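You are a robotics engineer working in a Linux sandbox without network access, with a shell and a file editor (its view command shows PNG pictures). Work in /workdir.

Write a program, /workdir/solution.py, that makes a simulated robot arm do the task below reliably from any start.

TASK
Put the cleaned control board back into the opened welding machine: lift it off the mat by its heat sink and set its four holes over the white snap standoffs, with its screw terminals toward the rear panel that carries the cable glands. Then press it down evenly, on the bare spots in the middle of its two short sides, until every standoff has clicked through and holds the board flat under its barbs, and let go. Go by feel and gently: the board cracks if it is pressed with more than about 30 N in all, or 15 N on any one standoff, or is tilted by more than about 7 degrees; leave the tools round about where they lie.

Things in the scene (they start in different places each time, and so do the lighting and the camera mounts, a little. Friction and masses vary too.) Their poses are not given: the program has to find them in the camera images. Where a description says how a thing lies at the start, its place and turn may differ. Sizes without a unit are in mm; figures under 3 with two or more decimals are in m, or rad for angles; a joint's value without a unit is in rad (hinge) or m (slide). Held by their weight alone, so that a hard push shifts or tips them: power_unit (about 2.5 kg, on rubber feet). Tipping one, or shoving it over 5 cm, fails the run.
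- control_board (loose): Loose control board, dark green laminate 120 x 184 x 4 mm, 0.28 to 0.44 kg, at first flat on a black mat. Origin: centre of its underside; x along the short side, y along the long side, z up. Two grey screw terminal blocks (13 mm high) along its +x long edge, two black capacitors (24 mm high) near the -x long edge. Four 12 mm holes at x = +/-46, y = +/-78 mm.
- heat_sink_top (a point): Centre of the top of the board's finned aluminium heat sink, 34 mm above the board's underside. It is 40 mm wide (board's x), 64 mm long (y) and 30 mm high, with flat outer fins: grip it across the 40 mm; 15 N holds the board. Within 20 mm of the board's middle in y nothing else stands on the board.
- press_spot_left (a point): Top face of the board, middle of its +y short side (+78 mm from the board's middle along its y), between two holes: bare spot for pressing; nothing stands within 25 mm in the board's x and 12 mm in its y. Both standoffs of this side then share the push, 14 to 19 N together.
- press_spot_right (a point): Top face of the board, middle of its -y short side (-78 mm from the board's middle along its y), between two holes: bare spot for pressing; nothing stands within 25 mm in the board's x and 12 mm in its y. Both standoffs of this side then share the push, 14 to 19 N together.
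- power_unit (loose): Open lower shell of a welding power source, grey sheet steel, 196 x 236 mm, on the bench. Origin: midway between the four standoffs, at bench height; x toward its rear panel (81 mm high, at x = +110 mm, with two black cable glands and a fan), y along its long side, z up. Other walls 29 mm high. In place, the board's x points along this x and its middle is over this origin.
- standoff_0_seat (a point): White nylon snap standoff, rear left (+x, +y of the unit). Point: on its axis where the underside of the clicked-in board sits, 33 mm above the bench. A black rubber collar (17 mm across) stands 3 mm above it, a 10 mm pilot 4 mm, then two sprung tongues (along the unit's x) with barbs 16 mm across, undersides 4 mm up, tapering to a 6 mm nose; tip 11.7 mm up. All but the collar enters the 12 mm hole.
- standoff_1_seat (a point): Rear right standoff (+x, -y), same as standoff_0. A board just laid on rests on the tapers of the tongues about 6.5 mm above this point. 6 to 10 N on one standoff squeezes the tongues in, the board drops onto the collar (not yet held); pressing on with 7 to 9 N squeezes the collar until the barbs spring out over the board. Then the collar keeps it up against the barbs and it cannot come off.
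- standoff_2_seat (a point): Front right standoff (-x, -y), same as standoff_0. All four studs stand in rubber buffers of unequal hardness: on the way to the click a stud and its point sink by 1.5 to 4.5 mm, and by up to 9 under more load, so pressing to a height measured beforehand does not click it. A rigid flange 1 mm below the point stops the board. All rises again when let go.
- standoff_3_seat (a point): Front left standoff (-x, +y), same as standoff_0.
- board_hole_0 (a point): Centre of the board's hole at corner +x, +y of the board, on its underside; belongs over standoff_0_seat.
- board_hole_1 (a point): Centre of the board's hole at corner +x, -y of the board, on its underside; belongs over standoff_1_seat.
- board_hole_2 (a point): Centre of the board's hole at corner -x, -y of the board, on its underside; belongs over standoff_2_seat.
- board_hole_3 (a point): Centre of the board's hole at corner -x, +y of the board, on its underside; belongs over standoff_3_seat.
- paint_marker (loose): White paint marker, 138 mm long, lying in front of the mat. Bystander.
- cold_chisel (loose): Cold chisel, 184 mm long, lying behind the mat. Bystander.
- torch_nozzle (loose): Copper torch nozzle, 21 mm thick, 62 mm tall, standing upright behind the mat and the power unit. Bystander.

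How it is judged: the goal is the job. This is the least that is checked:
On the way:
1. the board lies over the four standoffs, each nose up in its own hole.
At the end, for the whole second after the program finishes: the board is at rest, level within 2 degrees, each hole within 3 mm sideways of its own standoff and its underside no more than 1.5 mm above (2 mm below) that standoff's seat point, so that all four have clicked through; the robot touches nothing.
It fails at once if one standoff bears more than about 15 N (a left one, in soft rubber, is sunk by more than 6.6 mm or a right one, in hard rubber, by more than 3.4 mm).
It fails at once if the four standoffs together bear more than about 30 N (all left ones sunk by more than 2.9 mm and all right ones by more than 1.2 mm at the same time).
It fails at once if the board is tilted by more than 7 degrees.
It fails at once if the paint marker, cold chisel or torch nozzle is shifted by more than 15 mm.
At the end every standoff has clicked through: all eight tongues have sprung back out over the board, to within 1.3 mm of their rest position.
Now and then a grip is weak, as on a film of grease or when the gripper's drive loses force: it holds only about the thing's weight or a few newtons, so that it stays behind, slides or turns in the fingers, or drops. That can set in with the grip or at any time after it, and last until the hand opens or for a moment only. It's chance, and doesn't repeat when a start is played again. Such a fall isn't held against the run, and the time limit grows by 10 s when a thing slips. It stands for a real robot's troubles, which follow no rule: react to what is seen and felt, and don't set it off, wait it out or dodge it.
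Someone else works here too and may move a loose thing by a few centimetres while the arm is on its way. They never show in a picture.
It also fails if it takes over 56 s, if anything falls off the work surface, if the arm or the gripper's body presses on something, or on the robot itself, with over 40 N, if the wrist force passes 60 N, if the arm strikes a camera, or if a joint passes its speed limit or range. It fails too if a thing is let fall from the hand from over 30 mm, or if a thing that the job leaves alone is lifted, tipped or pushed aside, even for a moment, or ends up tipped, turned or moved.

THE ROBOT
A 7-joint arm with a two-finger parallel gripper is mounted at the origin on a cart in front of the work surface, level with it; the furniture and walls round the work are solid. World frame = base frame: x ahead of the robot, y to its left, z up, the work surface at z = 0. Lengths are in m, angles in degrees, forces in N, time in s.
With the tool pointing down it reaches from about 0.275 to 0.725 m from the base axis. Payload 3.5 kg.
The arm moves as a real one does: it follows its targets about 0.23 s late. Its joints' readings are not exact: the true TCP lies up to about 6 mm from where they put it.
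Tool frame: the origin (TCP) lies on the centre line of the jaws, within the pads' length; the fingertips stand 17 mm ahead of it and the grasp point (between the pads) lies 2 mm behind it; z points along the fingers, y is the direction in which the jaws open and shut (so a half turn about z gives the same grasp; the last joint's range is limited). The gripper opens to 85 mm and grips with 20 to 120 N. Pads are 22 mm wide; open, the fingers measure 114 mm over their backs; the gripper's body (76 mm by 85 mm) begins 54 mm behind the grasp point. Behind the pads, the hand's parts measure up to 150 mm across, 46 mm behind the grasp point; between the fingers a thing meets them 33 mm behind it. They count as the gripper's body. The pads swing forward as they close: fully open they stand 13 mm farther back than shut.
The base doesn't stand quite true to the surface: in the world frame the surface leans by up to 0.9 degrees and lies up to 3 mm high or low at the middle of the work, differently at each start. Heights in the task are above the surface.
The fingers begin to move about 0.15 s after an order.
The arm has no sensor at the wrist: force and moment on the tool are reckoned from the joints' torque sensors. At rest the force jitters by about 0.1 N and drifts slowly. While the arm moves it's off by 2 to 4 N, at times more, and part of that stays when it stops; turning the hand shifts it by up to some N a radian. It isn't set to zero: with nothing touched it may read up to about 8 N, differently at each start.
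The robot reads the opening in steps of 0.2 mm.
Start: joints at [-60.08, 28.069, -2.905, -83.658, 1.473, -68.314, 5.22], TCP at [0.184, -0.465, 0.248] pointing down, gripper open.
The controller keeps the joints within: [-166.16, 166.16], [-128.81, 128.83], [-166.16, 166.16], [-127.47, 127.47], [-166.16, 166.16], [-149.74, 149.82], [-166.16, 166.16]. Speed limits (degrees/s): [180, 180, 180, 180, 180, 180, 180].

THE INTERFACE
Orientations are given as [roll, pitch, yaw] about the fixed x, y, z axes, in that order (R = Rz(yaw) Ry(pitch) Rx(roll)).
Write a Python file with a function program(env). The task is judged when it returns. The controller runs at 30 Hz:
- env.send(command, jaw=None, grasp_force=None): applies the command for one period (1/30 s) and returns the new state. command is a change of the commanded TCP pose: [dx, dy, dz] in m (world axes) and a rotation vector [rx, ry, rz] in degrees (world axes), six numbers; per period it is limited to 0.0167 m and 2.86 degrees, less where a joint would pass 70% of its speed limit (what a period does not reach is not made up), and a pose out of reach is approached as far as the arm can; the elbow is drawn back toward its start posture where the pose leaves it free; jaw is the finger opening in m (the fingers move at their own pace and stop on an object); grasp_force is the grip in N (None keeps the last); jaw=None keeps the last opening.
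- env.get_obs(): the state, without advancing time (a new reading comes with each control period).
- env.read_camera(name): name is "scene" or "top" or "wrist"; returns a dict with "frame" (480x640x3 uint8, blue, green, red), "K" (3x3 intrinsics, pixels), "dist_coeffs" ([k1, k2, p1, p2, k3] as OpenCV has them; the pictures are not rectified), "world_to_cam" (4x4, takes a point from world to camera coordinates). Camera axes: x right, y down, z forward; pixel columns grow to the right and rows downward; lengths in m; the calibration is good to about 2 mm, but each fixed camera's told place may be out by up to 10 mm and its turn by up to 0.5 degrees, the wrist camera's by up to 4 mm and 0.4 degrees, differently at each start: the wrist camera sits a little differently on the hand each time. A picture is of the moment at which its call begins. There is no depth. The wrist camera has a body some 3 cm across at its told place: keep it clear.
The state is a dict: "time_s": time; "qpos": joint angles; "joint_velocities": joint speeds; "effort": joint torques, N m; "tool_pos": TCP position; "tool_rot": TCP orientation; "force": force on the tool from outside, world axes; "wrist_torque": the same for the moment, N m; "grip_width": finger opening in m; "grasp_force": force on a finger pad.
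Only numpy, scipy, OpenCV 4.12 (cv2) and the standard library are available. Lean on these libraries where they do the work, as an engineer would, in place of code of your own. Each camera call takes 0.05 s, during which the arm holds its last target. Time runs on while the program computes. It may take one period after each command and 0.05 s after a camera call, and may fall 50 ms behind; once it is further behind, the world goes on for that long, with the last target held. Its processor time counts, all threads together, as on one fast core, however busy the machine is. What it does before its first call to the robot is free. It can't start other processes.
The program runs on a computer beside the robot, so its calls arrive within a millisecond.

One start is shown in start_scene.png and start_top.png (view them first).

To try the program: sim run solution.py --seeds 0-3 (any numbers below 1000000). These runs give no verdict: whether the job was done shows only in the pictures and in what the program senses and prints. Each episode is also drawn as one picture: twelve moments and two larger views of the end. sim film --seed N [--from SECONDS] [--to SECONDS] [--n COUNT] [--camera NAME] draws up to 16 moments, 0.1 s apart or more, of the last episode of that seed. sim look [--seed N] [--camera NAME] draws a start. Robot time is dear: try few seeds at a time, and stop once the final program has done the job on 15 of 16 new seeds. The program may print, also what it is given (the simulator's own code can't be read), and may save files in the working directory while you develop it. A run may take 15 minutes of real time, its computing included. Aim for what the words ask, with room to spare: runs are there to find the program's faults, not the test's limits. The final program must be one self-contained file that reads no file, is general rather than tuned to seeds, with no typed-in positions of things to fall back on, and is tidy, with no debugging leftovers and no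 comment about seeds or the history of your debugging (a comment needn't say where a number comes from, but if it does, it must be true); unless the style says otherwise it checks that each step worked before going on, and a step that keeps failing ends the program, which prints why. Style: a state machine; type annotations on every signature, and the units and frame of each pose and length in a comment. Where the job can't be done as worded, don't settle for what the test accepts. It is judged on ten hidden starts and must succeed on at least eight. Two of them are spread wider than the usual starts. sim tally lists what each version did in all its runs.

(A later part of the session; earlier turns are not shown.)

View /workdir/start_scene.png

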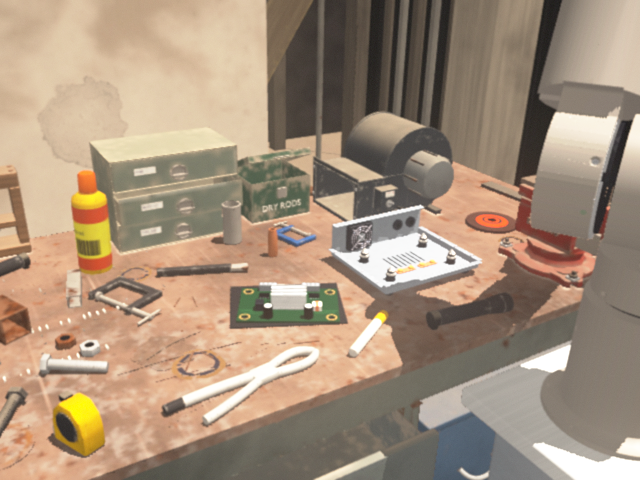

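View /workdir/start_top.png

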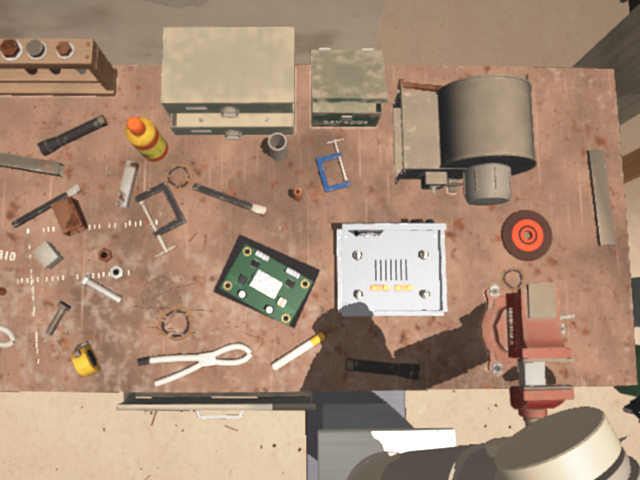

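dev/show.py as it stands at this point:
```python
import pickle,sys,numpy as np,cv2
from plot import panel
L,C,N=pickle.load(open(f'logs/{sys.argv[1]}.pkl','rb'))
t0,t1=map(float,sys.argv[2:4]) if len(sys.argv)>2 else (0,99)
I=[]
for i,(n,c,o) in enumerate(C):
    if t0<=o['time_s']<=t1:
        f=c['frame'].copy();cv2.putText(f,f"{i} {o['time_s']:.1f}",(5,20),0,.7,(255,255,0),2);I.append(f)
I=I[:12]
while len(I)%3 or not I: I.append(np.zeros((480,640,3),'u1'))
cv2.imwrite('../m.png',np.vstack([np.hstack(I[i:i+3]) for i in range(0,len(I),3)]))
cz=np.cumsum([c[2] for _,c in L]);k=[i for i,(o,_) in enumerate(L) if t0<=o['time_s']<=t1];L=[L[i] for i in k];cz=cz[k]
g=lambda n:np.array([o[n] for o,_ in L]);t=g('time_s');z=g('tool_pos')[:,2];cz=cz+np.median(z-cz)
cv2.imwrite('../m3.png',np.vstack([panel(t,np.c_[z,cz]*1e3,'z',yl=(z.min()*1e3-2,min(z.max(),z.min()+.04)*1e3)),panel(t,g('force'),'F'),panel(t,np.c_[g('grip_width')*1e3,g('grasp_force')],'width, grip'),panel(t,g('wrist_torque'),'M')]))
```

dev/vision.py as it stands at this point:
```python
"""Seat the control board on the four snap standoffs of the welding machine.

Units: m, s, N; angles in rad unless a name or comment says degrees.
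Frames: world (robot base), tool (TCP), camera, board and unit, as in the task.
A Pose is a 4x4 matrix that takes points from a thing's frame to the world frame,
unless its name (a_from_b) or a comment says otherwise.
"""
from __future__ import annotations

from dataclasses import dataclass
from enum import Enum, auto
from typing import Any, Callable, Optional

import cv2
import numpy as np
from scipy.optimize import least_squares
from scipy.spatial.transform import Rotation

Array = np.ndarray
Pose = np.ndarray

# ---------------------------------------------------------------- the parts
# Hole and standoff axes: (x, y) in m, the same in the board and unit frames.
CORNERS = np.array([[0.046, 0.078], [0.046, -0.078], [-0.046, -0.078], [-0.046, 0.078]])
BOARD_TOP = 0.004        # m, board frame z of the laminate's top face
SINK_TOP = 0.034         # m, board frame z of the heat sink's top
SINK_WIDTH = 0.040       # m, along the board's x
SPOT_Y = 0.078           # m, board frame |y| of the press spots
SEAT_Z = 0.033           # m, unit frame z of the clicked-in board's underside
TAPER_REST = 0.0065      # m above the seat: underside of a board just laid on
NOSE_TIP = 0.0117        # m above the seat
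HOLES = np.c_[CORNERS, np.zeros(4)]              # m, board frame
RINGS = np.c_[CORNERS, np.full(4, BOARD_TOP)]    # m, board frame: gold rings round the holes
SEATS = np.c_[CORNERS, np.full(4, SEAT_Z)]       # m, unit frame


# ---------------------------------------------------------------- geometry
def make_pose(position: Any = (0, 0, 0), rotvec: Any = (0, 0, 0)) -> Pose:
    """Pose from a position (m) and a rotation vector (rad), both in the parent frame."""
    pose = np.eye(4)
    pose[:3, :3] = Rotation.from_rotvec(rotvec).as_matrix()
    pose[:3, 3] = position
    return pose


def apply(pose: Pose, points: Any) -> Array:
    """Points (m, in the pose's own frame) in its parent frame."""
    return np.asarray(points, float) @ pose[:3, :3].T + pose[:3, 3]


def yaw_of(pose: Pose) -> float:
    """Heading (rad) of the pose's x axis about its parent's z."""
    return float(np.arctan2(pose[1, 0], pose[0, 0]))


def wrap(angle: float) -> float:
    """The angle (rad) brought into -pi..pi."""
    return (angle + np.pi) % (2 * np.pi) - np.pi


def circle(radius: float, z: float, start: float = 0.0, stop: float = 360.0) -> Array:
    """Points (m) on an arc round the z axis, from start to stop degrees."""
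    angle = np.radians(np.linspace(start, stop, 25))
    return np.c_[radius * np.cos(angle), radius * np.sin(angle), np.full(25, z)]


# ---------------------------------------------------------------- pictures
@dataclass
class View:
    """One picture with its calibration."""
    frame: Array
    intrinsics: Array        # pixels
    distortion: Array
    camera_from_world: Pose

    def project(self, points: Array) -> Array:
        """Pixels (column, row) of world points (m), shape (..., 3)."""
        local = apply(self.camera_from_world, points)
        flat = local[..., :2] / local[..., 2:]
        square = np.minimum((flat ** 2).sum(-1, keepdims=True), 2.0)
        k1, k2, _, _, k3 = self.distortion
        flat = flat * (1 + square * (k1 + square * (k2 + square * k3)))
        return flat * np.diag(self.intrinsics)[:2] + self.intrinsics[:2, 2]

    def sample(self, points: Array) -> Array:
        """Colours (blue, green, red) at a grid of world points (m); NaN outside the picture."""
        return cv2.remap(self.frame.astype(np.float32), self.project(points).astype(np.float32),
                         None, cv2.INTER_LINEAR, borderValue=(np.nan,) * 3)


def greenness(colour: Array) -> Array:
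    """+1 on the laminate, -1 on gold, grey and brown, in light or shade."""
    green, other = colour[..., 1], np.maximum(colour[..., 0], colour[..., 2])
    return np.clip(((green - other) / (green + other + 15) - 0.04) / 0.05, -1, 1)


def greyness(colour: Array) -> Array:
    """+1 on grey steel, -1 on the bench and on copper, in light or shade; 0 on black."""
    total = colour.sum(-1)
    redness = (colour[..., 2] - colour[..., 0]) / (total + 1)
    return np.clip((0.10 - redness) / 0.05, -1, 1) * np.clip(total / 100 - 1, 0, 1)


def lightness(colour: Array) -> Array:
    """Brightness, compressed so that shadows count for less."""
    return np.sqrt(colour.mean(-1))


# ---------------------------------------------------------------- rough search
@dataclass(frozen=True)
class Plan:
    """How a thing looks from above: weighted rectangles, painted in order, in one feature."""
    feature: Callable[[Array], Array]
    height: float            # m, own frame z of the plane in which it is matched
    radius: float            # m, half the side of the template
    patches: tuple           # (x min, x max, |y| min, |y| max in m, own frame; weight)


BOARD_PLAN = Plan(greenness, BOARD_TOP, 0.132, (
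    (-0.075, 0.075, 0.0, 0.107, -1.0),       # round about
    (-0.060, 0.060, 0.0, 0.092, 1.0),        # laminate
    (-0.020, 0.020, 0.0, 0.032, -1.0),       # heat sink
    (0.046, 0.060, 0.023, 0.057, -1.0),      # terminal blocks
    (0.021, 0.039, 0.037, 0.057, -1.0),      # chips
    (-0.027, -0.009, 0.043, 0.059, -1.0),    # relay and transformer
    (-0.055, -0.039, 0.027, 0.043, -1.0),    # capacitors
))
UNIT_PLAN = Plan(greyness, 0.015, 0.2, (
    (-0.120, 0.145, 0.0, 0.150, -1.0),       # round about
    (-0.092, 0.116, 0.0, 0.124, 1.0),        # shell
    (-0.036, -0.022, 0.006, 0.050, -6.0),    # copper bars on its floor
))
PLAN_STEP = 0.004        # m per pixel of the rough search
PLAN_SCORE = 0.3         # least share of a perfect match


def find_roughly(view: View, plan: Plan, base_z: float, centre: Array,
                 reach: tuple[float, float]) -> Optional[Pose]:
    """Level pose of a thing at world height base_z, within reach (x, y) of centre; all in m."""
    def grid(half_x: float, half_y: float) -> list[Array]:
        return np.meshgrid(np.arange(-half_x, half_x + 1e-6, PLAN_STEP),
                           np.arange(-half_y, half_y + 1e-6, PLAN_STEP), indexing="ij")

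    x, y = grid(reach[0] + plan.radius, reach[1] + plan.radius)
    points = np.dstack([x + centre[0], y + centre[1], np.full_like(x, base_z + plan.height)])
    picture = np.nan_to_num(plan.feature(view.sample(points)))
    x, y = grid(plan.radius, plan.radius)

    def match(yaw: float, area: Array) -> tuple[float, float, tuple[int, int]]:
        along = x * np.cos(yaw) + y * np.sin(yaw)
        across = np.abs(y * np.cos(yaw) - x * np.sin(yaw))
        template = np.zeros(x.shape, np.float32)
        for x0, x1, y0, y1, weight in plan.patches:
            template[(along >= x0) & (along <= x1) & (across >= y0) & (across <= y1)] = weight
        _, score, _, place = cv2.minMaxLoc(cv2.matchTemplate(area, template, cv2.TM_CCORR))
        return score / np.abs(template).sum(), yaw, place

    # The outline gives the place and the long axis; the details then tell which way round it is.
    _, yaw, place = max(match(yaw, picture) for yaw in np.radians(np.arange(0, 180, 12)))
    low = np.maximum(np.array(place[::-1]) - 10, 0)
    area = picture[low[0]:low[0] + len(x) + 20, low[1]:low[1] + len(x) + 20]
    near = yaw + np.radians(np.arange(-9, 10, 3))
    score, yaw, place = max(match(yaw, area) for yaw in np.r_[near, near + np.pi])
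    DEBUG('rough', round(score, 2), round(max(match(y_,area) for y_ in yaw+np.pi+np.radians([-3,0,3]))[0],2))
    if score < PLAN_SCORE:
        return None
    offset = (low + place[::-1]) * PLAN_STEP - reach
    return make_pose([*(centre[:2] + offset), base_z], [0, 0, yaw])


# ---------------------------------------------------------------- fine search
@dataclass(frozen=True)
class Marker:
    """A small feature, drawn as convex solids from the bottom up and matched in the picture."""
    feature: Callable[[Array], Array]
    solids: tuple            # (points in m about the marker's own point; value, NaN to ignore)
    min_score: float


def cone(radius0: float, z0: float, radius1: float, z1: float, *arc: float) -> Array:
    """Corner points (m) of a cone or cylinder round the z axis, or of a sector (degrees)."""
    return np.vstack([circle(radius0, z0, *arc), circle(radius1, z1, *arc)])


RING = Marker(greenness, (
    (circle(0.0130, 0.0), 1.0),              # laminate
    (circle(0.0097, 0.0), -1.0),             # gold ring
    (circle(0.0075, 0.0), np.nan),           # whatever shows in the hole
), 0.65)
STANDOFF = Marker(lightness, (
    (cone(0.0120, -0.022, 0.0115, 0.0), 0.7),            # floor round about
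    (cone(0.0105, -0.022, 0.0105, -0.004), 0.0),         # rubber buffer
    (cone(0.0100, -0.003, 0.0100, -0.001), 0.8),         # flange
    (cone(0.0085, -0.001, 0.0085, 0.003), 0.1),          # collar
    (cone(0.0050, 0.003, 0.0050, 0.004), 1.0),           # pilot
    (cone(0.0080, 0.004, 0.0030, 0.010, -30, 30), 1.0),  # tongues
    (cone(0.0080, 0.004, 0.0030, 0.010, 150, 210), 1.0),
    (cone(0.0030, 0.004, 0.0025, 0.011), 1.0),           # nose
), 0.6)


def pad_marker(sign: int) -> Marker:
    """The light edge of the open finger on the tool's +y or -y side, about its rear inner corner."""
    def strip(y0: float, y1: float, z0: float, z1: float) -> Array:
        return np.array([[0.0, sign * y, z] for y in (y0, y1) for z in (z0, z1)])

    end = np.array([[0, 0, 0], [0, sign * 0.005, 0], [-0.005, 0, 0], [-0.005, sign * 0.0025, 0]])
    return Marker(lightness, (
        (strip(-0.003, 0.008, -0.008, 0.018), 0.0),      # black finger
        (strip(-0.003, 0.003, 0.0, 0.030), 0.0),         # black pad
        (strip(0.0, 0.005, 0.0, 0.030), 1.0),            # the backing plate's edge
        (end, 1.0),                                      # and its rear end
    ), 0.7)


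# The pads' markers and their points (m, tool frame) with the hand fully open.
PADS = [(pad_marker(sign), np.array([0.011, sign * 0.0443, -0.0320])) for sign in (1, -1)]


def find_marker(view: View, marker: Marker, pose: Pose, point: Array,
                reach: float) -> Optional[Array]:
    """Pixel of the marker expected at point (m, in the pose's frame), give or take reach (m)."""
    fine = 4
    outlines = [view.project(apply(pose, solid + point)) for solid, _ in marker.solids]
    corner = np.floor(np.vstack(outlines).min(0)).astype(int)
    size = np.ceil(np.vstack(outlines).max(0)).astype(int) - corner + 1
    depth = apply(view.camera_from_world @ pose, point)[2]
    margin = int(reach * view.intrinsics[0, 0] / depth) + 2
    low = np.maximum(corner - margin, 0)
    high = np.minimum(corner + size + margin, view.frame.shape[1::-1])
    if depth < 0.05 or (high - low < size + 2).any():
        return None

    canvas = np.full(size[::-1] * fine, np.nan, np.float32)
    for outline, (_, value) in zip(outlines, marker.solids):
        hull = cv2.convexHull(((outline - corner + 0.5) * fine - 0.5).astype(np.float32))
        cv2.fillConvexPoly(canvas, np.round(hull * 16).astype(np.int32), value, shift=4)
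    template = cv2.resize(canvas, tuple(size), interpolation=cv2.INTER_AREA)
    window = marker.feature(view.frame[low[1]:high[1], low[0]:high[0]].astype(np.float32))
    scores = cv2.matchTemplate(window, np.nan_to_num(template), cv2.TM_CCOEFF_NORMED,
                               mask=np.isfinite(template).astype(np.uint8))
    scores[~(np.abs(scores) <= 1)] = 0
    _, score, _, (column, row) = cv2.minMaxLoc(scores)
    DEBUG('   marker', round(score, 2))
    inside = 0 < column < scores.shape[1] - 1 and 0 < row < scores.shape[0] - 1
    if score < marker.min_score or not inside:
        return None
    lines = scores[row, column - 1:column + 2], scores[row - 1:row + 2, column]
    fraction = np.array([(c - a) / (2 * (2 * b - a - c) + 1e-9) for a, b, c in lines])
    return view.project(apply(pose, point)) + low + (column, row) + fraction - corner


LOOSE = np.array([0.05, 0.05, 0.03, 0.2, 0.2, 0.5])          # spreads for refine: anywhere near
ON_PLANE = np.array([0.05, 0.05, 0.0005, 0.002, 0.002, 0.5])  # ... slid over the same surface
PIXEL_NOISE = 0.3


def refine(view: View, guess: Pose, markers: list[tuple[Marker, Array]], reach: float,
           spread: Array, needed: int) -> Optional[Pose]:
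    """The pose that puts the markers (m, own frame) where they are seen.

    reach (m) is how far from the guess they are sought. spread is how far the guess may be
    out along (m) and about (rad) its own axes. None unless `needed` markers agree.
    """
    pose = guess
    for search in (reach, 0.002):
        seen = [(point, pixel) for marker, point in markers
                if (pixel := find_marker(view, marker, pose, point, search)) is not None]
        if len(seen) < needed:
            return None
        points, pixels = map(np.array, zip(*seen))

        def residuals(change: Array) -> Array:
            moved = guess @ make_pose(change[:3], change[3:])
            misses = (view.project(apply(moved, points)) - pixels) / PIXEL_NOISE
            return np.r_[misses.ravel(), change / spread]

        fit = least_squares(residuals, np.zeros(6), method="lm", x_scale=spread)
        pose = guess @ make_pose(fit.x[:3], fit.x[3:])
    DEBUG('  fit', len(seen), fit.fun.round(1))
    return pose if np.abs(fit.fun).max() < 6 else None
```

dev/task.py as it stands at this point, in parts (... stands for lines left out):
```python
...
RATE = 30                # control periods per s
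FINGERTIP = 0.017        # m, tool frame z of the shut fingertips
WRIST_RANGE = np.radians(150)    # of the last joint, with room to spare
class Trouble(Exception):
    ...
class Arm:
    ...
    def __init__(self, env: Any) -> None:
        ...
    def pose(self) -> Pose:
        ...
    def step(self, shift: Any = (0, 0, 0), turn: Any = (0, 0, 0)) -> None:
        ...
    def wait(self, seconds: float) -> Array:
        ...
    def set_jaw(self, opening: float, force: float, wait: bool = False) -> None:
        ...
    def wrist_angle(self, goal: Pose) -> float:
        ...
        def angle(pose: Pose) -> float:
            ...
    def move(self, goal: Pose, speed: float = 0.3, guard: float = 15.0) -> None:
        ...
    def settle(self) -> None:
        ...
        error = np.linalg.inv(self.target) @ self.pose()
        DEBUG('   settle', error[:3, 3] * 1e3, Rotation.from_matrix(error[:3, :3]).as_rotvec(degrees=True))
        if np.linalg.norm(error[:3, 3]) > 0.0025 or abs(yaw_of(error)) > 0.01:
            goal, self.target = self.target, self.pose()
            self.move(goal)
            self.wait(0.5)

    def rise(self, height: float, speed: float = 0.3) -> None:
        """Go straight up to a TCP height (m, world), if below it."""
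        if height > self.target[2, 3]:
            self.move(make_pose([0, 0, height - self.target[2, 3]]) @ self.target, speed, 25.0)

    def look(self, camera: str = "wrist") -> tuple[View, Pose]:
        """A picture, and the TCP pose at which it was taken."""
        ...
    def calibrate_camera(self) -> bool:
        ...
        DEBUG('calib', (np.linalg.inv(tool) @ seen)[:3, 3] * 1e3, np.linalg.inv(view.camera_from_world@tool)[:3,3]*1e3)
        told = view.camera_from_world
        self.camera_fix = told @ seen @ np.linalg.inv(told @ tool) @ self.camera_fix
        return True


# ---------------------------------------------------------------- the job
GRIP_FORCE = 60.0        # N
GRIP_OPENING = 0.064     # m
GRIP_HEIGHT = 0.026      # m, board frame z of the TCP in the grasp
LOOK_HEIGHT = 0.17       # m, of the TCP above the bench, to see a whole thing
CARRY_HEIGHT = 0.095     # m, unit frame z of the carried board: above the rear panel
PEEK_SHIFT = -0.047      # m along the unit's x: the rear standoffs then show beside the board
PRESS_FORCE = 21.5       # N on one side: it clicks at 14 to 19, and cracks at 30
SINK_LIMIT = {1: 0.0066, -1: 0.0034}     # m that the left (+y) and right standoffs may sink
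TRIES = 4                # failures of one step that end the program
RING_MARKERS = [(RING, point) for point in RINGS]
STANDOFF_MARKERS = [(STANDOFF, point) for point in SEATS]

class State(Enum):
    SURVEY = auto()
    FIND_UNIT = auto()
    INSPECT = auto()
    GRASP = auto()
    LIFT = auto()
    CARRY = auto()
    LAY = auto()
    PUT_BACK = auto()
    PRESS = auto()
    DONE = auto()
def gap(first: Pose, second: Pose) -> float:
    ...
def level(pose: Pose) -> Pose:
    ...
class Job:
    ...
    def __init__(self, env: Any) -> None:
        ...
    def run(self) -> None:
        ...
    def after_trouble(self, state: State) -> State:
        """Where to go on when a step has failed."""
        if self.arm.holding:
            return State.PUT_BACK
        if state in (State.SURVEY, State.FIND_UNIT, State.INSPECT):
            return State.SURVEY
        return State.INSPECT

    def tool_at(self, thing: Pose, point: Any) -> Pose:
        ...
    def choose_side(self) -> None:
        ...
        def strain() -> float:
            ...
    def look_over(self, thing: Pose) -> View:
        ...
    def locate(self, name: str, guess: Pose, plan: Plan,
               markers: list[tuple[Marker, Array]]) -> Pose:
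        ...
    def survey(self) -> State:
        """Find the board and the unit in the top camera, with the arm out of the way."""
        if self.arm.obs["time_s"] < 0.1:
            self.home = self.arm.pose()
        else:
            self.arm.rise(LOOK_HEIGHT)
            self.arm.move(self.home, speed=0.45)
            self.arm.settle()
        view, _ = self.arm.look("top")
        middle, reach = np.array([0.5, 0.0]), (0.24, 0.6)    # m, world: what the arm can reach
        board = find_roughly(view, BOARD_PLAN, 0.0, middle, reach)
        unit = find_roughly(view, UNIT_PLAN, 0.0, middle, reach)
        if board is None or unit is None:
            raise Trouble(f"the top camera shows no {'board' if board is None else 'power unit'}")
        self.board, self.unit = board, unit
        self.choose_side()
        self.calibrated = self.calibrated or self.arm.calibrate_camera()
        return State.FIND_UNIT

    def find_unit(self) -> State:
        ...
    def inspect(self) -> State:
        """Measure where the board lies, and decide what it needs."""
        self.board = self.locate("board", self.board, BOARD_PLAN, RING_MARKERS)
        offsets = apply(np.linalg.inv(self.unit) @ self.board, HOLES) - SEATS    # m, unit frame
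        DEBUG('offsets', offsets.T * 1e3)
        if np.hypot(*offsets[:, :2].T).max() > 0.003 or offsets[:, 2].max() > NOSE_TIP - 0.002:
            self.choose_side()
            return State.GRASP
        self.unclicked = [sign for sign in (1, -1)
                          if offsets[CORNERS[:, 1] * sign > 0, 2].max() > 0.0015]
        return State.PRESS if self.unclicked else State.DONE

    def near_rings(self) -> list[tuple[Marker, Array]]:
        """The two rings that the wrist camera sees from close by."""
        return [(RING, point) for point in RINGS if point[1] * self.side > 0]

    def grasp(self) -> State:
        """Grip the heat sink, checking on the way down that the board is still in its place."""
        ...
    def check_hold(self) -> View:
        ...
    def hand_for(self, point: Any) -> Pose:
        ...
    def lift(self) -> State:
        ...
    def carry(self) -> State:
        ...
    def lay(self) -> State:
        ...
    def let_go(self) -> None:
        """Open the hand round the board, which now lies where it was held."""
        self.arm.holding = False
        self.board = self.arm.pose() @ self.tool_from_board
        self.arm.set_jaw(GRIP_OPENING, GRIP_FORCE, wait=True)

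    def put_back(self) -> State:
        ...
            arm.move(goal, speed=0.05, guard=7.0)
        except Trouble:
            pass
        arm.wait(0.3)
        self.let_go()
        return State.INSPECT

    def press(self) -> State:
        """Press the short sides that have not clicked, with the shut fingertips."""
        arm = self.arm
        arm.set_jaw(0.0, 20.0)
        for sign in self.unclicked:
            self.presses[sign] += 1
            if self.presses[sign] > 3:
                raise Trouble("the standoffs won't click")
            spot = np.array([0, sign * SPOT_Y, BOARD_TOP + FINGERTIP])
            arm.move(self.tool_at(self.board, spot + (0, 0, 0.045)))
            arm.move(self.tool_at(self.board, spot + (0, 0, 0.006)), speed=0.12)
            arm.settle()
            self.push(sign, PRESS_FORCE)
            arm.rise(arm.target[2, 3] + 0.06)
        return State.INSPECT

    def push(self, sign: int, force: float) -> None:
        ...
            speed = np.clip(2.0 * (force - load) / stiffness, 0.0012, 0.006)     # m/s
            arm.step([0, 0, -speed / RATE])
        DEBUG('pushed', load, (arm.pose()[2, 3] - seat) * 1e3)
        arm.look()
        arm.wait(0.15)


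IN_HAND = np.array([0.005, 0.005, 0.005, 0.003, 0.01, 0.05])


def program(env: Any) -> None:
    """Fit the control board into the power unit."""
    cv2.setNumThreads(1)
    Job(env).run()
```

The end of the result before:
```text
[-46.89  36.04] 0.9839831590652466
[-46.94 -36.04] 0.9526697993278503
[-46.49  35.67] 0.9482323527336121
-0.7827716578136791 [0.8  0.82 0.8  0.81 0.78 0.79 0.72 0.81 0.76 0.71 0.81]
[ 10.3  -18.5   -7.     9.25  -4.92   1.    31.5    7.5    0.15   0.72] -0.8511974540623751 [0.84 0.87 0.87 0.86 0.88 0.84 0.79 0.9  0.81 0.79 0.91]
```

```bash
cd /workdir/dev; python3 - <<'E'
s=open('vision.py').read()
a=s.index('STANDOFF = Marker');b=s.index('def pad_marker')
s=s[:a]+'''CAPACITOR = Marker(lightness, (
    (circle(0.0080, 0.0), 0.0),              # black sleeve
    (circle(0.0065, 0.0), 1.0),              # bright top
), 0.7)
STANDOFF = Marker(lightness, (
    (cone(0.0118, -0.0185, 0.0115, 0.0), 0.7),             # floor round about
    (cone(0.0103, -0.0185, 0.0103, -0.007), 0.0),          # rubber buffer
    (cone(0.0093, -0.005, 0.0093, -0.001), 1.0),           # flange
    (cone(0.0085, -0.001, 0.0085, 0.003), 0.15),           # collar
    (cone(0.0050, 0.003, 0.0050, 0.004), 1.0),             # pilot
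    (cone(0.0080, 0.004, 0.0030, 0.0075, -31, 31), 1.0),   # tongues
    (cone(0.0080, 0.004, 0.0030, 0.0075, 149, 211), 1.0),
    (cone(0.0030, 0.004, 0.0025, 0.011), 1.0),             # nose
), 0.6)


'''+s[b:]
s=s.replace("), 0.65)","), 0.6)")
s=s.replace('''PIXEL_NOISE =''','''ON_PLANE_ = 0
PIXEL_NOISE =''').replace("ON_PLANE_ = 0\n","")
a=s.index('LOOSE =');b=s.index('PIXEL_NOISE')
s=s[:a]+'''# How far a guessed pose may be out, along (m) and about (rad) its own axes.
LOOSE = np.array([0.05, 0.05, 0.03, 0.2, 0.2, 0.5])
ON_PLANE = np.array([0.05, 0.05, 0.001, 0.002, 0.002, 0.5])
IN_HAND = np.array([0.002, 0.01, 0.01, 0.1, 0.01, 0.02])
'''+s[b:]
s=s.replace('''reach (m) is how far from the guess they are sought. spread is how far the guess may be
    out along (m) and about (rad) its own axes. None unless `needed` markers agree.''','''They are sought within reach (m) of the guess. None unless `needed` of them are found and
    agree with each other and with the guess's spread.''')
open('vision.py','w').write(s)

s=open('task.py').read()
s=s.replace("IN_HAND = np.array([0.005, 0.005, 0.005, 0.003, 0.01, 0.05])\n\n\n","")
s=s.replace("GRIP_FORCE = 60.0 ","GRIP_FORCE = 50.0 ").replace("PEEK_SHIFT = -0.047","PEEK_SHIFT = -0.064")
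a=s.index('    def near_rings');b=s.index('    def press(')
s=s[:a]+'''    def see_close(self, view: View, guess: Pose, reach: float, spread: Array) -> Optional[Pose]:
        """The board's pose from the end that the wrist camera sees from close by."""
        markers = [(RING, point) for point in RINGS if point[1] * self.side > 0]
        markers.append((CAPACITOR, CAPACITOR_TOP * (1, self.side, 1)))
        return refine(view, guess, markers, reach, spread, 3)

    def grasp(self) -> State:
        """Grip the heat sink, checking on the way down that the board is still in its place."""
        arm = self.arm
        arm.move(self.tool_at(self.board, (0, 0, SINK_TOP + FINGERTIP + 0.012)))
        arm.settle()
        seen = self.see_close(arm.look()[0], self.board, 0.01, ON_PLANE)
        if seen is None:
            raise Trouble("the board has been moved")
        DEBUG('pregrasp gap', gap(seen, self.board)*1e3)
        self.board = seen
        arm.move(self.tool_at(self.board, (0, 0, GRIP_HEIGHT)), speed=0.07, guard=10.0)
        arm.wait(0.15)
        arm.set_jaw(0.0, GRIP_FORCE, wait=True)
        view, tool = arm.look()
        seen = self.see_close(view, self.board, 0.008, IN_HAND)
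        width = arm.obs["grip_width"]
        if seen is None or abs(width - SINK_WIDTH) > 0.003:
            raise Trouble(f"no proper grip on the heat sink (opening {width * 1000:.0f} mm)")
        DEBUG('in hand', width, (np.linalg.inv(tool) @ seen)[:3, 3] * 1e3, Rotation.from_matrix((np.linalg.inv(self.board) @ seen)[:3,:3]).as_rotvec(degrees=True))
        self.board, self.tool_from_board = seen, np.linalg.inv(tool) @ seen
        arm.holding = True
        return State.LIFT

    def check_hold(self) -> tuple[View, float]:
        """Measure the board in the hand; returns the picture and how far (m) it has slipped."""
        view, tool = self.arm.look()
        expected = tool @ self.tool_from_board
        seen = (self.see_close(view, expected, 0.003, IN_HAND)
                or self.see_close(view, expected, 0.015, IN_HAND))
        DEBUG('hold', None if seen is None else (np.linalg.inv(expected) @ seen)[:3, 3] * 1e3, self.arm.obs['grasp_force'])
        if seen is None:
            raise Trouble("the board has slipped far in the fingers")
        self.tool_from_board = np.linalg.inv(tool) @ seen
        return view, gap(seen, expected)

    def hand_for(self, point: Any) -> Pose:
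        """The TCP pose that holds the board square to the unit at a point (m, unit frame)."""
        return self.unit @ make_pose(point) @ np.linalg.inv(self.tool_from_board)

    def sidestep(self) -> Array:
        """The shift (m, world) that takes a board lying beside the unit from under its lip."""
        unit_from_board = np.linalg.inv(self.unit) @ self.board
        middle = unit_from_board[:3, 3] * (1, 1, 0)
        outline = apply(unit_from_board, BOARD_OUTLINE)
        if outline[:, 2].max() > LIP_Z:
            return np.zeros(3)
        away = middle / np.linalg.norm(middle)
        for distance in np.arange(0, 0.03, 0.001):
            points = (outline + distance * away)[:, :2]
            if not ((points > UNIT_KEEP_OUT[0]) & (points < UNIT_KEEP_OUT[1])).all(1).any():
                break
        return self.unit[:3, :3] @ away * distance

    def lift(self) -> State:
        """Lift the board a little, see that it comes along, and raise it to carrying height."""
        arm = self.arm
        arm.rise(arm.target[2, 3] + 0.009, speed=0.05)
        arm.wait(0.25)
        if self.check_hold()[1] > 0.002 or arm.obs["grasp_force"] < 0.6 * GRIP_FORCE:
            raise Trouble("the grip is weak")
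        shift = make_pose(self.sidestep())
        DEBUG('sidestep', shift[:3, 3] * 1e3)
        if shift[:3, 3].any():
            arm.move(shift @ arm.target, speed=0.05, guard=8.0)
            self.board = shift @ self.board
        arm.rise(self.hand_for((0, 0, CARRY_HEIGHT))[2, 3], speed=0.2, guard=10.0)
        return State.CARRY

    def carry(self) -> State:
        """Bring the board beside the rear standoffs and measure these again."""
        self.arm.move(self.hand_for((PEEK_SHIFT, -0.011 * self.side, CARRY_HEIGHT)))
        self.arm.settle()
        view, _ = self.check_hold()
        seen = refine(view, self.unit, STANDOFF_MARKERS[:2], 0.012, ON_PLANE, 2)
        if seen is None:
            raise Trouble("the standoffs are not where they were")
        DEBUG('unit shift', (np.linalg.inv(self.unit) @ seen)[:3, 3] * 1e3, np.degrees(yaw_of(np.linalg.inv(self.unit) @ seen)))
        self.unit = seen
        return State.LAY

    def lay(self) -> State:
        """Lower the holes over the noses until the standoffs take the weight, and let go."""
        arm = self.arm
        arm.move(self.hand_for((0, 0, SEAT_Z + NOSE_TIP + 0.025)), speed=0.15)
        self.check_hold()
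        arm.move(self.hand_for((0, 0, SEAT_Z + NOSE_TIP + 0.003)), speed=0.05, guard=8.0)
        arm.settle()
        self.check_hold()
        goal = self.hand_for((0, 0, SEAT_Z + TAPER_REST))[:3, 3]
        free = arm.wait(0.1)[2]
        for _ in range(5 * RATE):
            error = goal - arm.pose()[:3, 3]
            load = arm.obs["force"][2] - free
            if load > 4.0 or error[2] > 0.0005:
                break
            arm.step(np.r_[1.0 * error[:2], -np.clip(-2.0 * error[2], 0.003, 0.008)] / RATE)
        DEBUG('lay', error * 1e3, load)
        arm.step([0, 0, (arm.pose()[2, 3] - arm.target[2, 3])])
        arm.look()
        self.let_go()
        return State.INSPECT

    def let_go(self) -> None:
        """Open the hand round the board, which now lies where it was held."""
        self.arm.holding = False
        self.board = self.arm.pose() @ self.tool_from_board
        self.arm.set_jaw(GRIP_OPENING, GRIP_FORCE, wait=True)

    def put_back(self) -> State:
        """Set the board down where it was picked up."""
        arm = self.arm
        goal = self.board @ np.linalg.inv(self.tool_from_board)
        if arm.target[2, 3] > goal[2, 3] + 0.02:
            arm.move(make_pose([0, 0, arm.target[2, 3] - goal[2, 3]]) @ goal)
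            arm.move(make_pose([0, 0, 0.015]) @ goal, speed=0.15, guard=8.0)
        try:
            arm.move(goal, speed=0.03, guard=7.0)
        except Trouble:
            pass
        arm.wait(0.25)
        self.let_go()
        return State.GRASP

'''+s[b:]
s=s.replace('''        seen = (self.see_close(view, expected, 0.003, IN_HAND)
                or self.see_close(view, expected, 0.015, IN_HAND))
''','''        seen = self.see_close(view, expected, 0.002, IN_HAND)
        if seen is None:
            seen = self.see_close(view, expected, 0.015, IN_HAND)
''')
s=s.replace("speed: float = 0.3) -> None:\n        \"\"\"Go straight up","speed: float = 0.3, guard: float = 35.0) -> None:\n        \"\"\"Go straight up").replace("@ self.target, speed, 25.0)","@ self.target, speed, guard)")
s=s.replace("            self.choose_side()\n            return State.GRASP","            self.choose_side()\n            self.arm.set_jaw(GRIP_OPENING, GRIP_FORCE)\n            return State.GRASP")
s=s.replace("        if state in (State.SURVEY, State.FIND_UNIT","        self.arm.set_jaw(GRIP_OPENING, GRIP_FORCE, wait=True)\n        if state in (State.SURVEY, State.FIND_UNIT")
open('task.py','w').write(s)
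s=open('vision.py').read()
s=s.replace('''m, unit frame

''','''m, unit frame
CAPACITOR_TOP = np.array([-0.047, 0.036, 0.028])  # m, board frame; the other one is at -y
BOARD_OUTLINE = np.array([[0.060 * x, 0.092 * y, 0.0] for t in np.linspace(-1, 1, 41)
                          for x, y in ((t, 1), (t, -1), (1, t), (-1, t))])   # m, board frame
LIP_Z = 0.022            # m, unit frame: a board lower than this can be under the walls' lip
# Lowest and highest (x, y) in m, unit frame, of the lips and cable glands, with a margin.
UNIT_KEEP_OUT = np.array([[-0.104, -0.136], [0.140, 0.136]])

''',1)
open('vision.py','w').write(s)
E
cat vision.py task.py wrap.py > dev.py; cd ..; sim run dev/dev.py --seeds 1 | grep -v -e settle -e rough
```

```text
seed 1: ran (37.64 s, 0.59 s of it while the program computed)
  peaks (forces smoothed over 0.04 s; joint_speed as a share of its limit): {'wrist_N': 22.84, 'joint_speed': 0.39}
  printed:
    == SURVEY 0.00
      fit 2 [ 0.   0.1  0.  -0.1 -0.8 -0.6 -0.6  0.2  0.  -0.3]
    calib [-3.01 -2.58 -2.46] [  81.27   -5.23 -126.12]
    == FIND_UNIT 0.22
      fit 4 [-0.   0.1 -0.  -0.   0.1  0.  -0.  -0.1  0.   0.1  0.1  0.   0.   0. ]
    standoffs [544.54 108.13   1.79] [0.22 0.25 9.93]
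    == INSPECT 4.80
      fit 4 [ 0.  -0.1  0.  -0.  -0.1 -0.   0.   0.1 -0.1  0.   0.1  0.   0.  -0. ]
    board [510.65 339.24   4.08] [  0.08   0.46 -24.68]
    offsets [[ 42.63 -45.97 -29.69  58.91]
     [193.57 221.18 273.43 245.83]
     [-31.61 -31.73 -31.51 -31.39]]
    == GRASP 6.70
      fit 3 [ 0.   0.  -0.  -0.1  0.   0.1 -0.  -0.  -0.3 -0.1 -0.  -0. ]
    pregrasp gap 0.6611088060733881
      fit 3 [ 0.1  0.  -0.1  0.1  0.  -0.1 -0.   0.   0.  -0.   0.1  0. ]
    in hand 0.039009999999999996 [-0.48 -0.14 26.42] [-0.02  0.05  0.01]
    == LIFT 9.72
      fit 3 [ 0.   0.  -0.1  0.1  0.  -0.1 -0.   0.   0.   0.   0.1  0. ]
    hold [-0.    0.02  0.01] 54.15362477302551
    sidestep [-1.9  12.86  0.05]
    == CARRY 11.48
      fit 3 [-0.1 -0.   0.2 -0.1 -0.1  0.1 -0.   0.  -0.   0.1 -0.1  0. ]
    hold [-0.02  0.13 -0.32] 54.17987823486328
      fit 2 [-0.   0.  -0.  -0.  -0.  -0.   0.2 -0.  -0.   0. ]
    unit shift [-0.07 -0.36  0.19] 0.06894547035188674
    == LAY 13.68
      fit 3 [-0.1 -0.   0.1 -0.1 -0.1  0.1 -0.  -0.  -0.   0.  -0.1  0. ]
    hold [-0.  -0.  -0.1] 54.15236413478851
      fit 3 [-0.1 -0.   0.1 -0.1 -0.1  0.1 -0.   0.  -0.   0.  -0.1  0. ]
    hold [-0.02  0.   -0.24] 54.130080342292786
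    lay [-0.12 -0.07  0.54] 1.322412128750412
    == INSPECT 17.95
      fit 4 [ 0.  -0.   0.2 -0.1 -0.2 -0.   0.   0.1  0.  -0.  -0.  -0.   0.   0. ]
    board [545.02 107.81  39.64] [-0.02  0.29  9.98]
    offsets [[0.34 0.29 0.29 0.34]
     [0.09 0.1  0.12 0.12]
     [4.32 4.95 5.01 4.38]]
    == PRESS 19.52
    push 1 21.5167 -0.796112658446303 0.05626514885693325 0.0606152198181721
    pushed 21.578013183563698 -5.61660100771378
    push -1 28.5 -1.0176814844971944 0.055686776026119586 0.06066844886611649
    pushed 21.66209978359796 -3.230196518604636
    == INSPECT 34.58
      fit 4 [-0.   0.1 -0.1  0.1  0.2  0.  -0.  -0.2  0.  -0.  -0.2  0.   0.   0. ]
    board [545.5  107.77  33.83] [0.01 0.29 9.85]
    offsets [[ 1.01  0.6   0.6   1.01]
     [-0.17 -0.16  0.08  0.08]
     [-1.46 -0.9  -0.84 -1.39]]
    36.1 s: the board is seated on all four standoffs.
    log 1
seed 1 drawn, picture: /workdir/pics/film_4_1.png
1 run
```

```bash
cd /workdir/dev; python3 show.py 1 13 37
```

View /workdir/m3.png

View /workdir/m.png

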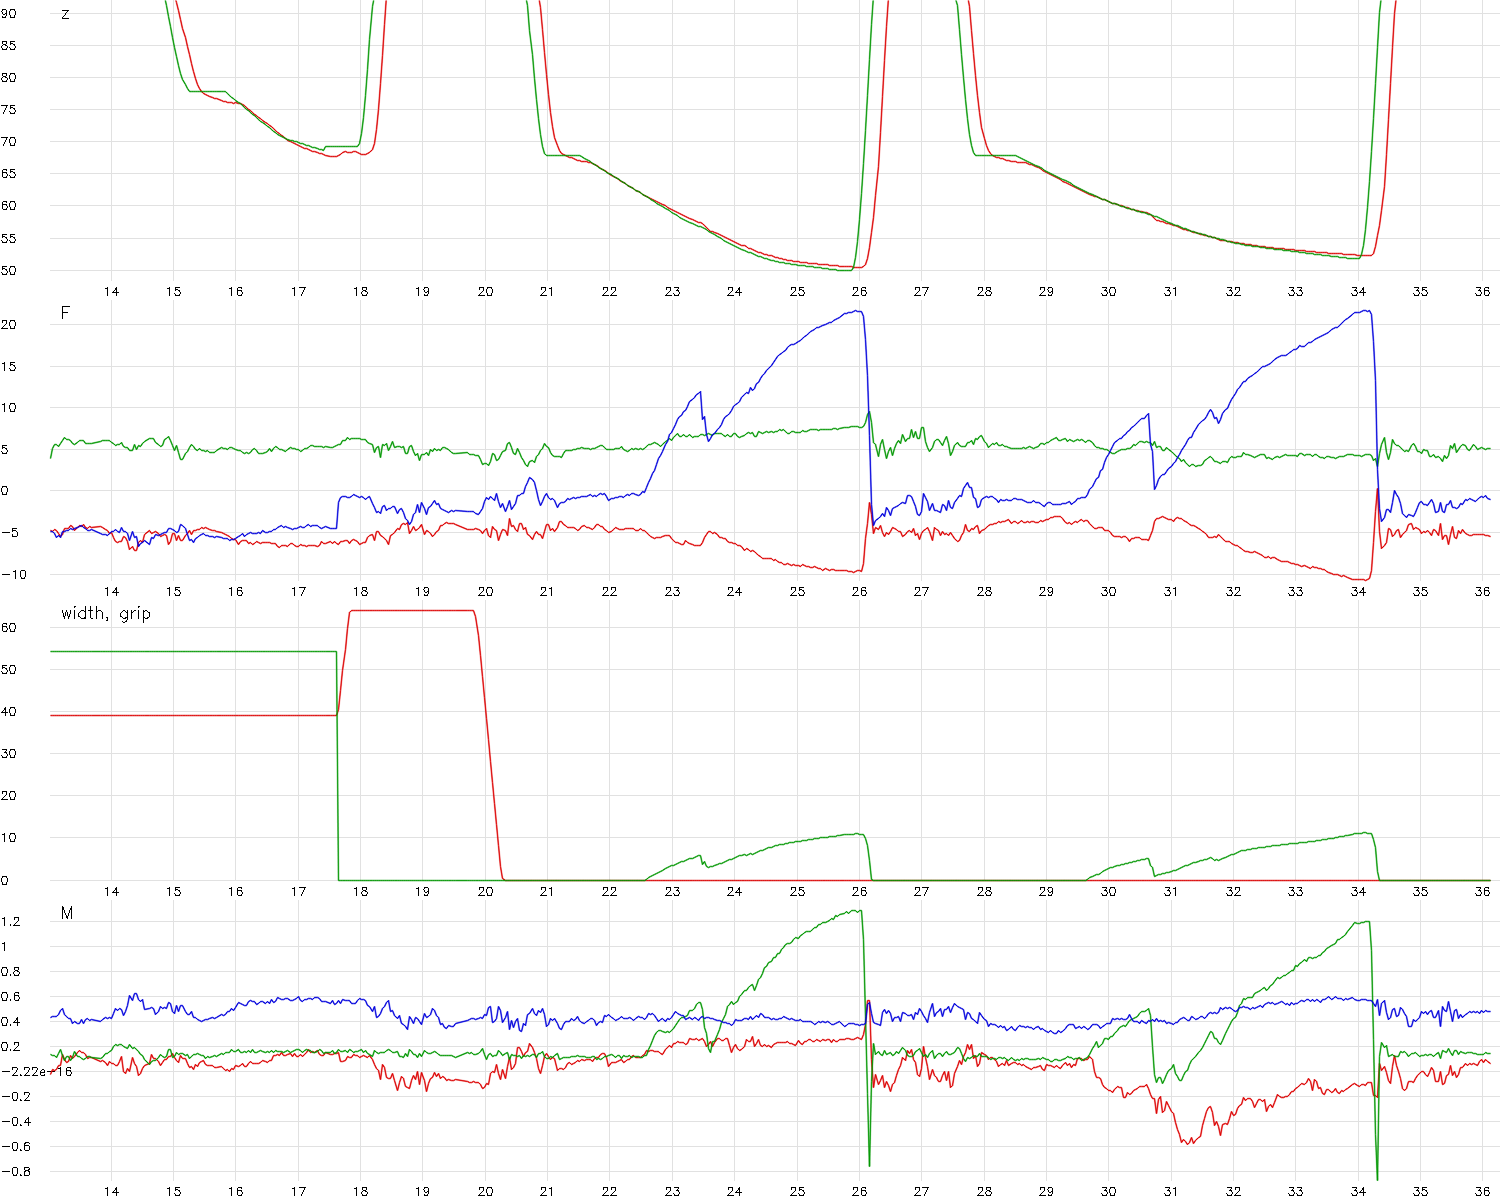

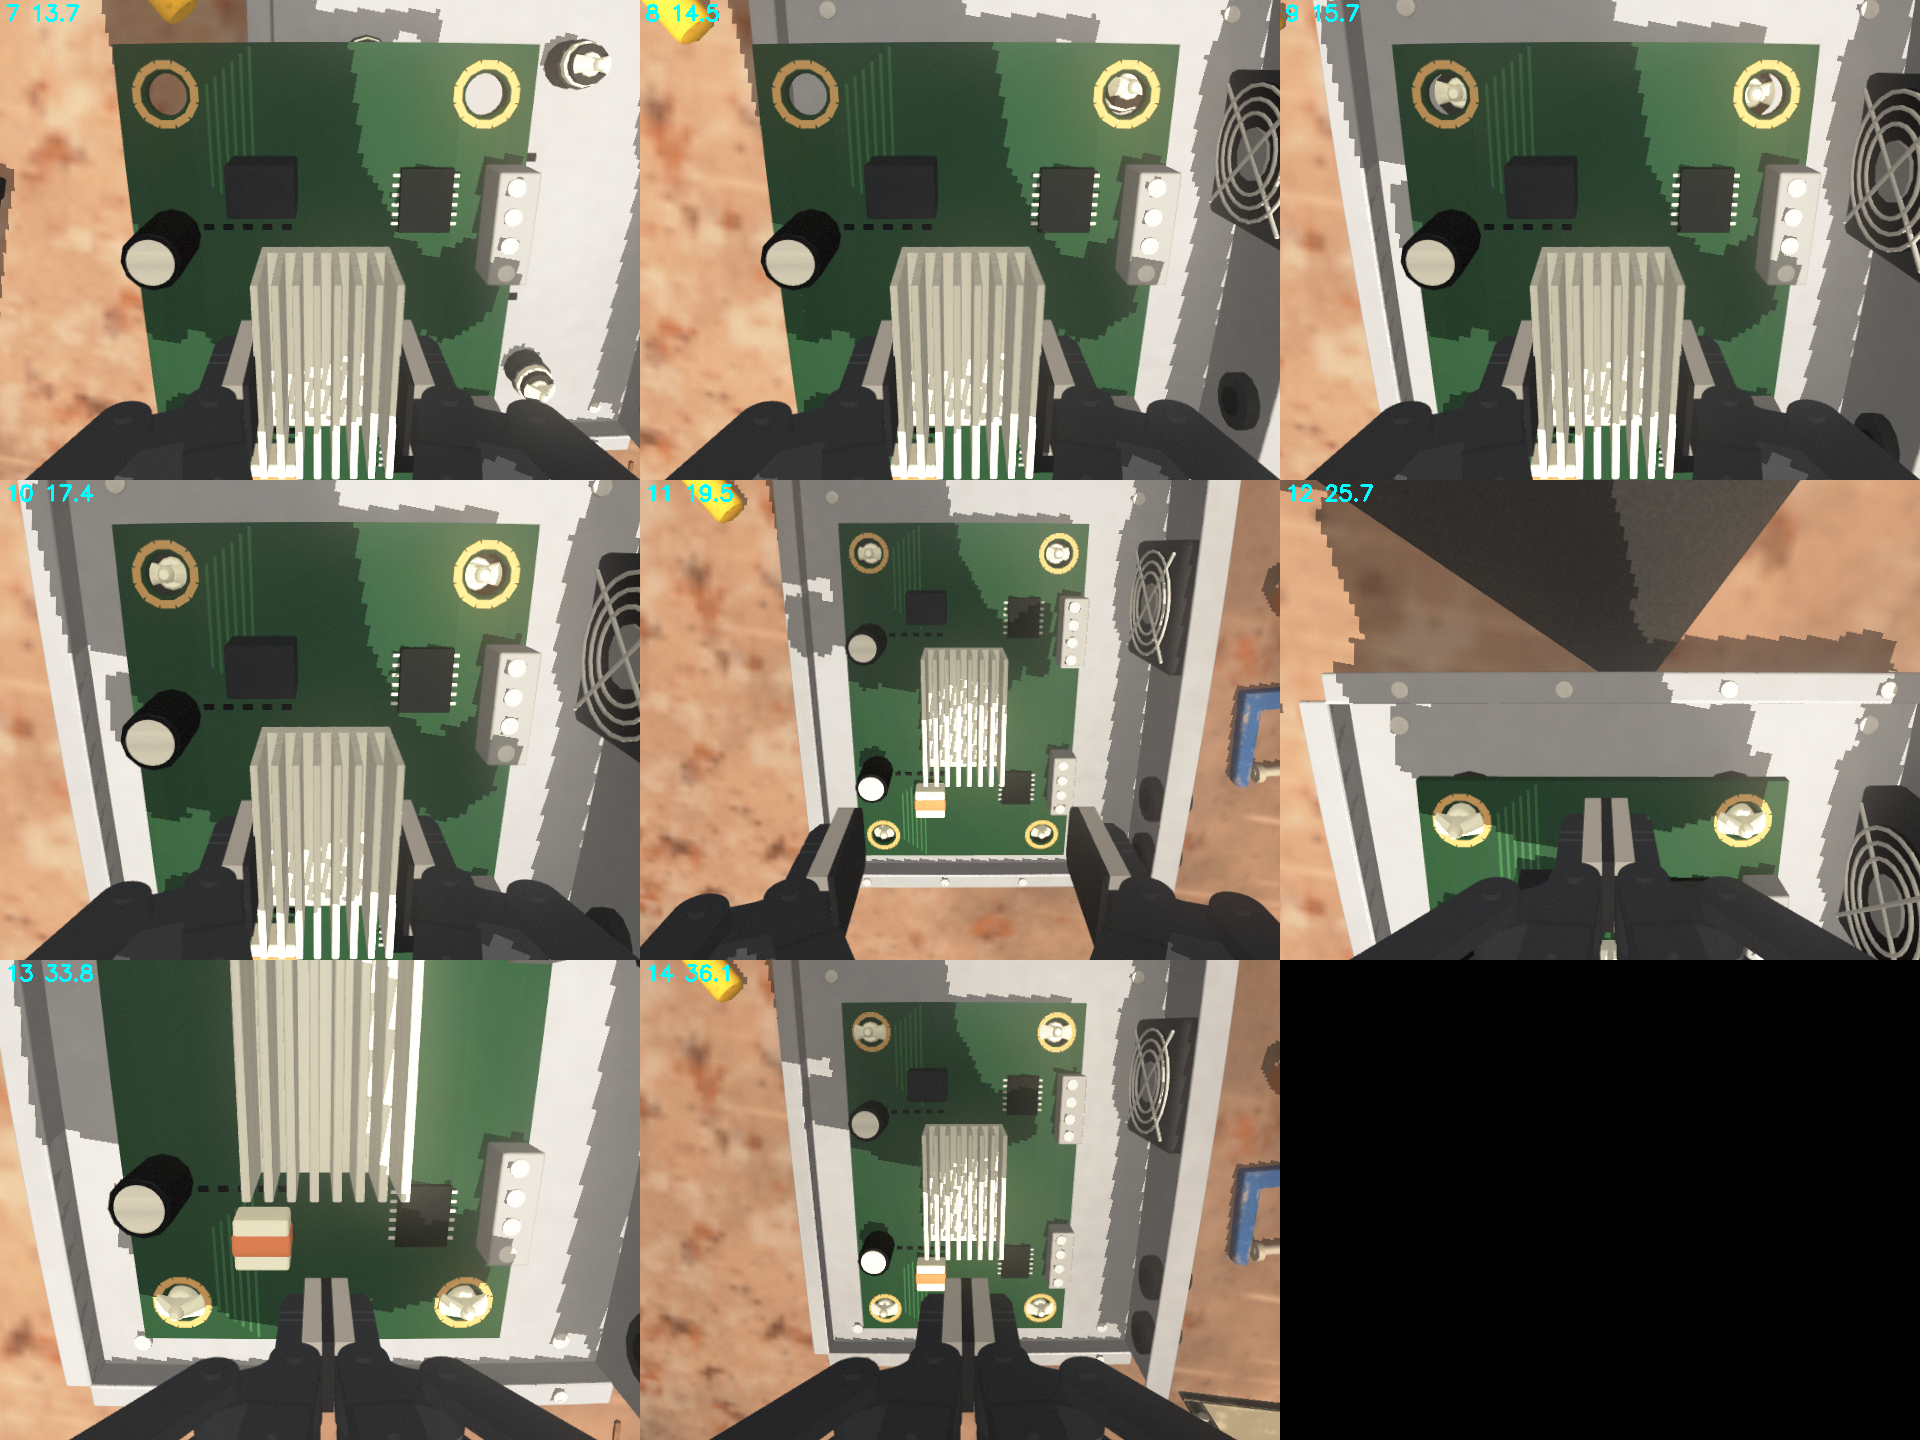

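```bash
cd /workdir/dev; cat > t4.py <<'E'
import pickle,sys
def DEBUG(*a): pass
exec(open('vision.py').read())
np.set_printoptions(precision=2,suppress=True,linewidth=200)
L,C,N=pickle.load(open('logs/1.pkl','rb'))
V=lambda c:View(c['frame'],c['K'],c['dist_coeffs'],c['world_to_cam'])
rows=[]
for i in (11,14):
    v=V(C[i][1]);T=find_roughly(v,BOARD_PLAN,.04,np.array([.54,.11]),(.1,.1));T=refine(v,T,[(RING,p) for p in RINGS],.015,LOOSE,4)
    y,x=np.mgrid[-.012:.012:.0001,-.012:.012:.0001];r=[];r2=[]
    for p in RINGS:
        c=v.sample(apply(T,np.dstack([x,y,0*x+.0005])+p));r.append(c);r2.append(np.dstack([np.clip((c.min(-1)/c.max(-1)-.5)*500,0,255)]*3))
    rows+=[np.hstack(r),np.hstack(r2)]
cv2.imwrite('../m.png',np.vstack(rows))
for o,_ in L:
    if 21.5<o['time_s']<26.2 and round(o['time_s']*30)%8==0: print(round(o['time_s'],1),o['tool_pos']*1e3,o['tool_rot'],o['force'],o['grasp_force']*2)
E
python3 t4.py
```

View /workdir/m.png

```text
21.9 [531.93 185.02  65.89] [-179.73    0.01  100.01] [-4.31  5.46 -0.36] 0.0
21.9 [531.93 185.03  65.7 ] [-179.73    0.    100.01] [-4.31  5.4  -0.39] 0.0
22.1 [531.67 184.97  64.2 ] [-179.7     0.    100.01] [-4.56  5.14 -0.83] 0.0
22.1 [531.7  184.98  64.01] [-179.7     0.    100.01] [-4.59  5.12 -0.71] 0.0
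22.6 [531.76 185.02  61.14] [-179.71   -0.    100.01] [-5.5   5.55  1.54] 1.5717651513114106
22.7 [531.77 185.03  60.99] [-179.71   -0.    100.01] [-5.55  5.65  2.12] 2.113654715503799
22.9 [532.   185.02  59.82] [-179.74   -0.    100.01] [-5.42  6.06  5.97] 5.803415745031089
22.9 [532.04 185.03  59.65] [-179.75   -0.    100.01] [-5.39  6.29  6.77] 6.227873316965997
23.4 [532.38 185.15  57.36] [-179.8    -0.     99.99] [-6.54  6.75 11.95] 11.792580876499414
23.5 [532.37 185.17  57.19] [-179.8    -0.01   99.99] [-6.27  6.82  8.59] 7.404812313616276
23.7 [532.27 185.12  55.71] [-179.78   -0.01   99.99] [-5.28  6.85  7.41] 7.2652835212647915
23.8 [532.28 185.12  55.57] [-179.78   -0.01   99.99] [-5.55  6.93  7.64] 7.618257282301784
24.2 [532.34 185.18  53.3 ] [-179.79    0.01  100.01] [-7.32  6.86 12.4 ] 12.483578827232122
24.3 [532.35 185.2   53.18] [-179.79    0.    100.01] [-7.19  7.05 12.05] 12.173006907105446
24.5 [532.36 185.22  52.4 ] [-179.8    -0.     99.99] [-8.16  7.13 14.43] 14.923068657517433
24.6 [532.36 185.22  52.31] [-179.8    -0.     99.99] [-8.13  6.97 14.7 ] 15.262079983949661
25.1 [532.4  185.25  51.26] [-179.8     0.     99.99] [-9.08  7.01 18.1 ] 18.480938337743282
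25.1 [532.4  185.25  51.22] [-179.8     0.     99.99] [-8.9   7.2  18.32] 18.64976540207863
25.3 [532.41 185.25  50.98] [-179.8     0.     99.99] [-9.2   7.4  19.59] 19.67771664261818
25.4 [532.41 185.25  50.95] [-179.8     0.     99.99] [-9.31  7.31 19.61] 19.811665043234825
25.9 [532.42 185.26  50.5 ] [-179.81    0.     99.99] [-9.74  7.7  21.41] 21.750728376209736
26.1 [532.15 185.18  51.81] [-179.76    0.01  100.02] [-3.95  9.13 13.82] 16.364791598170996
[ WARN:0@1.241] global loadsave.cpp:1063 imwrite_ Unsupported depth image for selected encoder is fallbacked to CV_8U.
```

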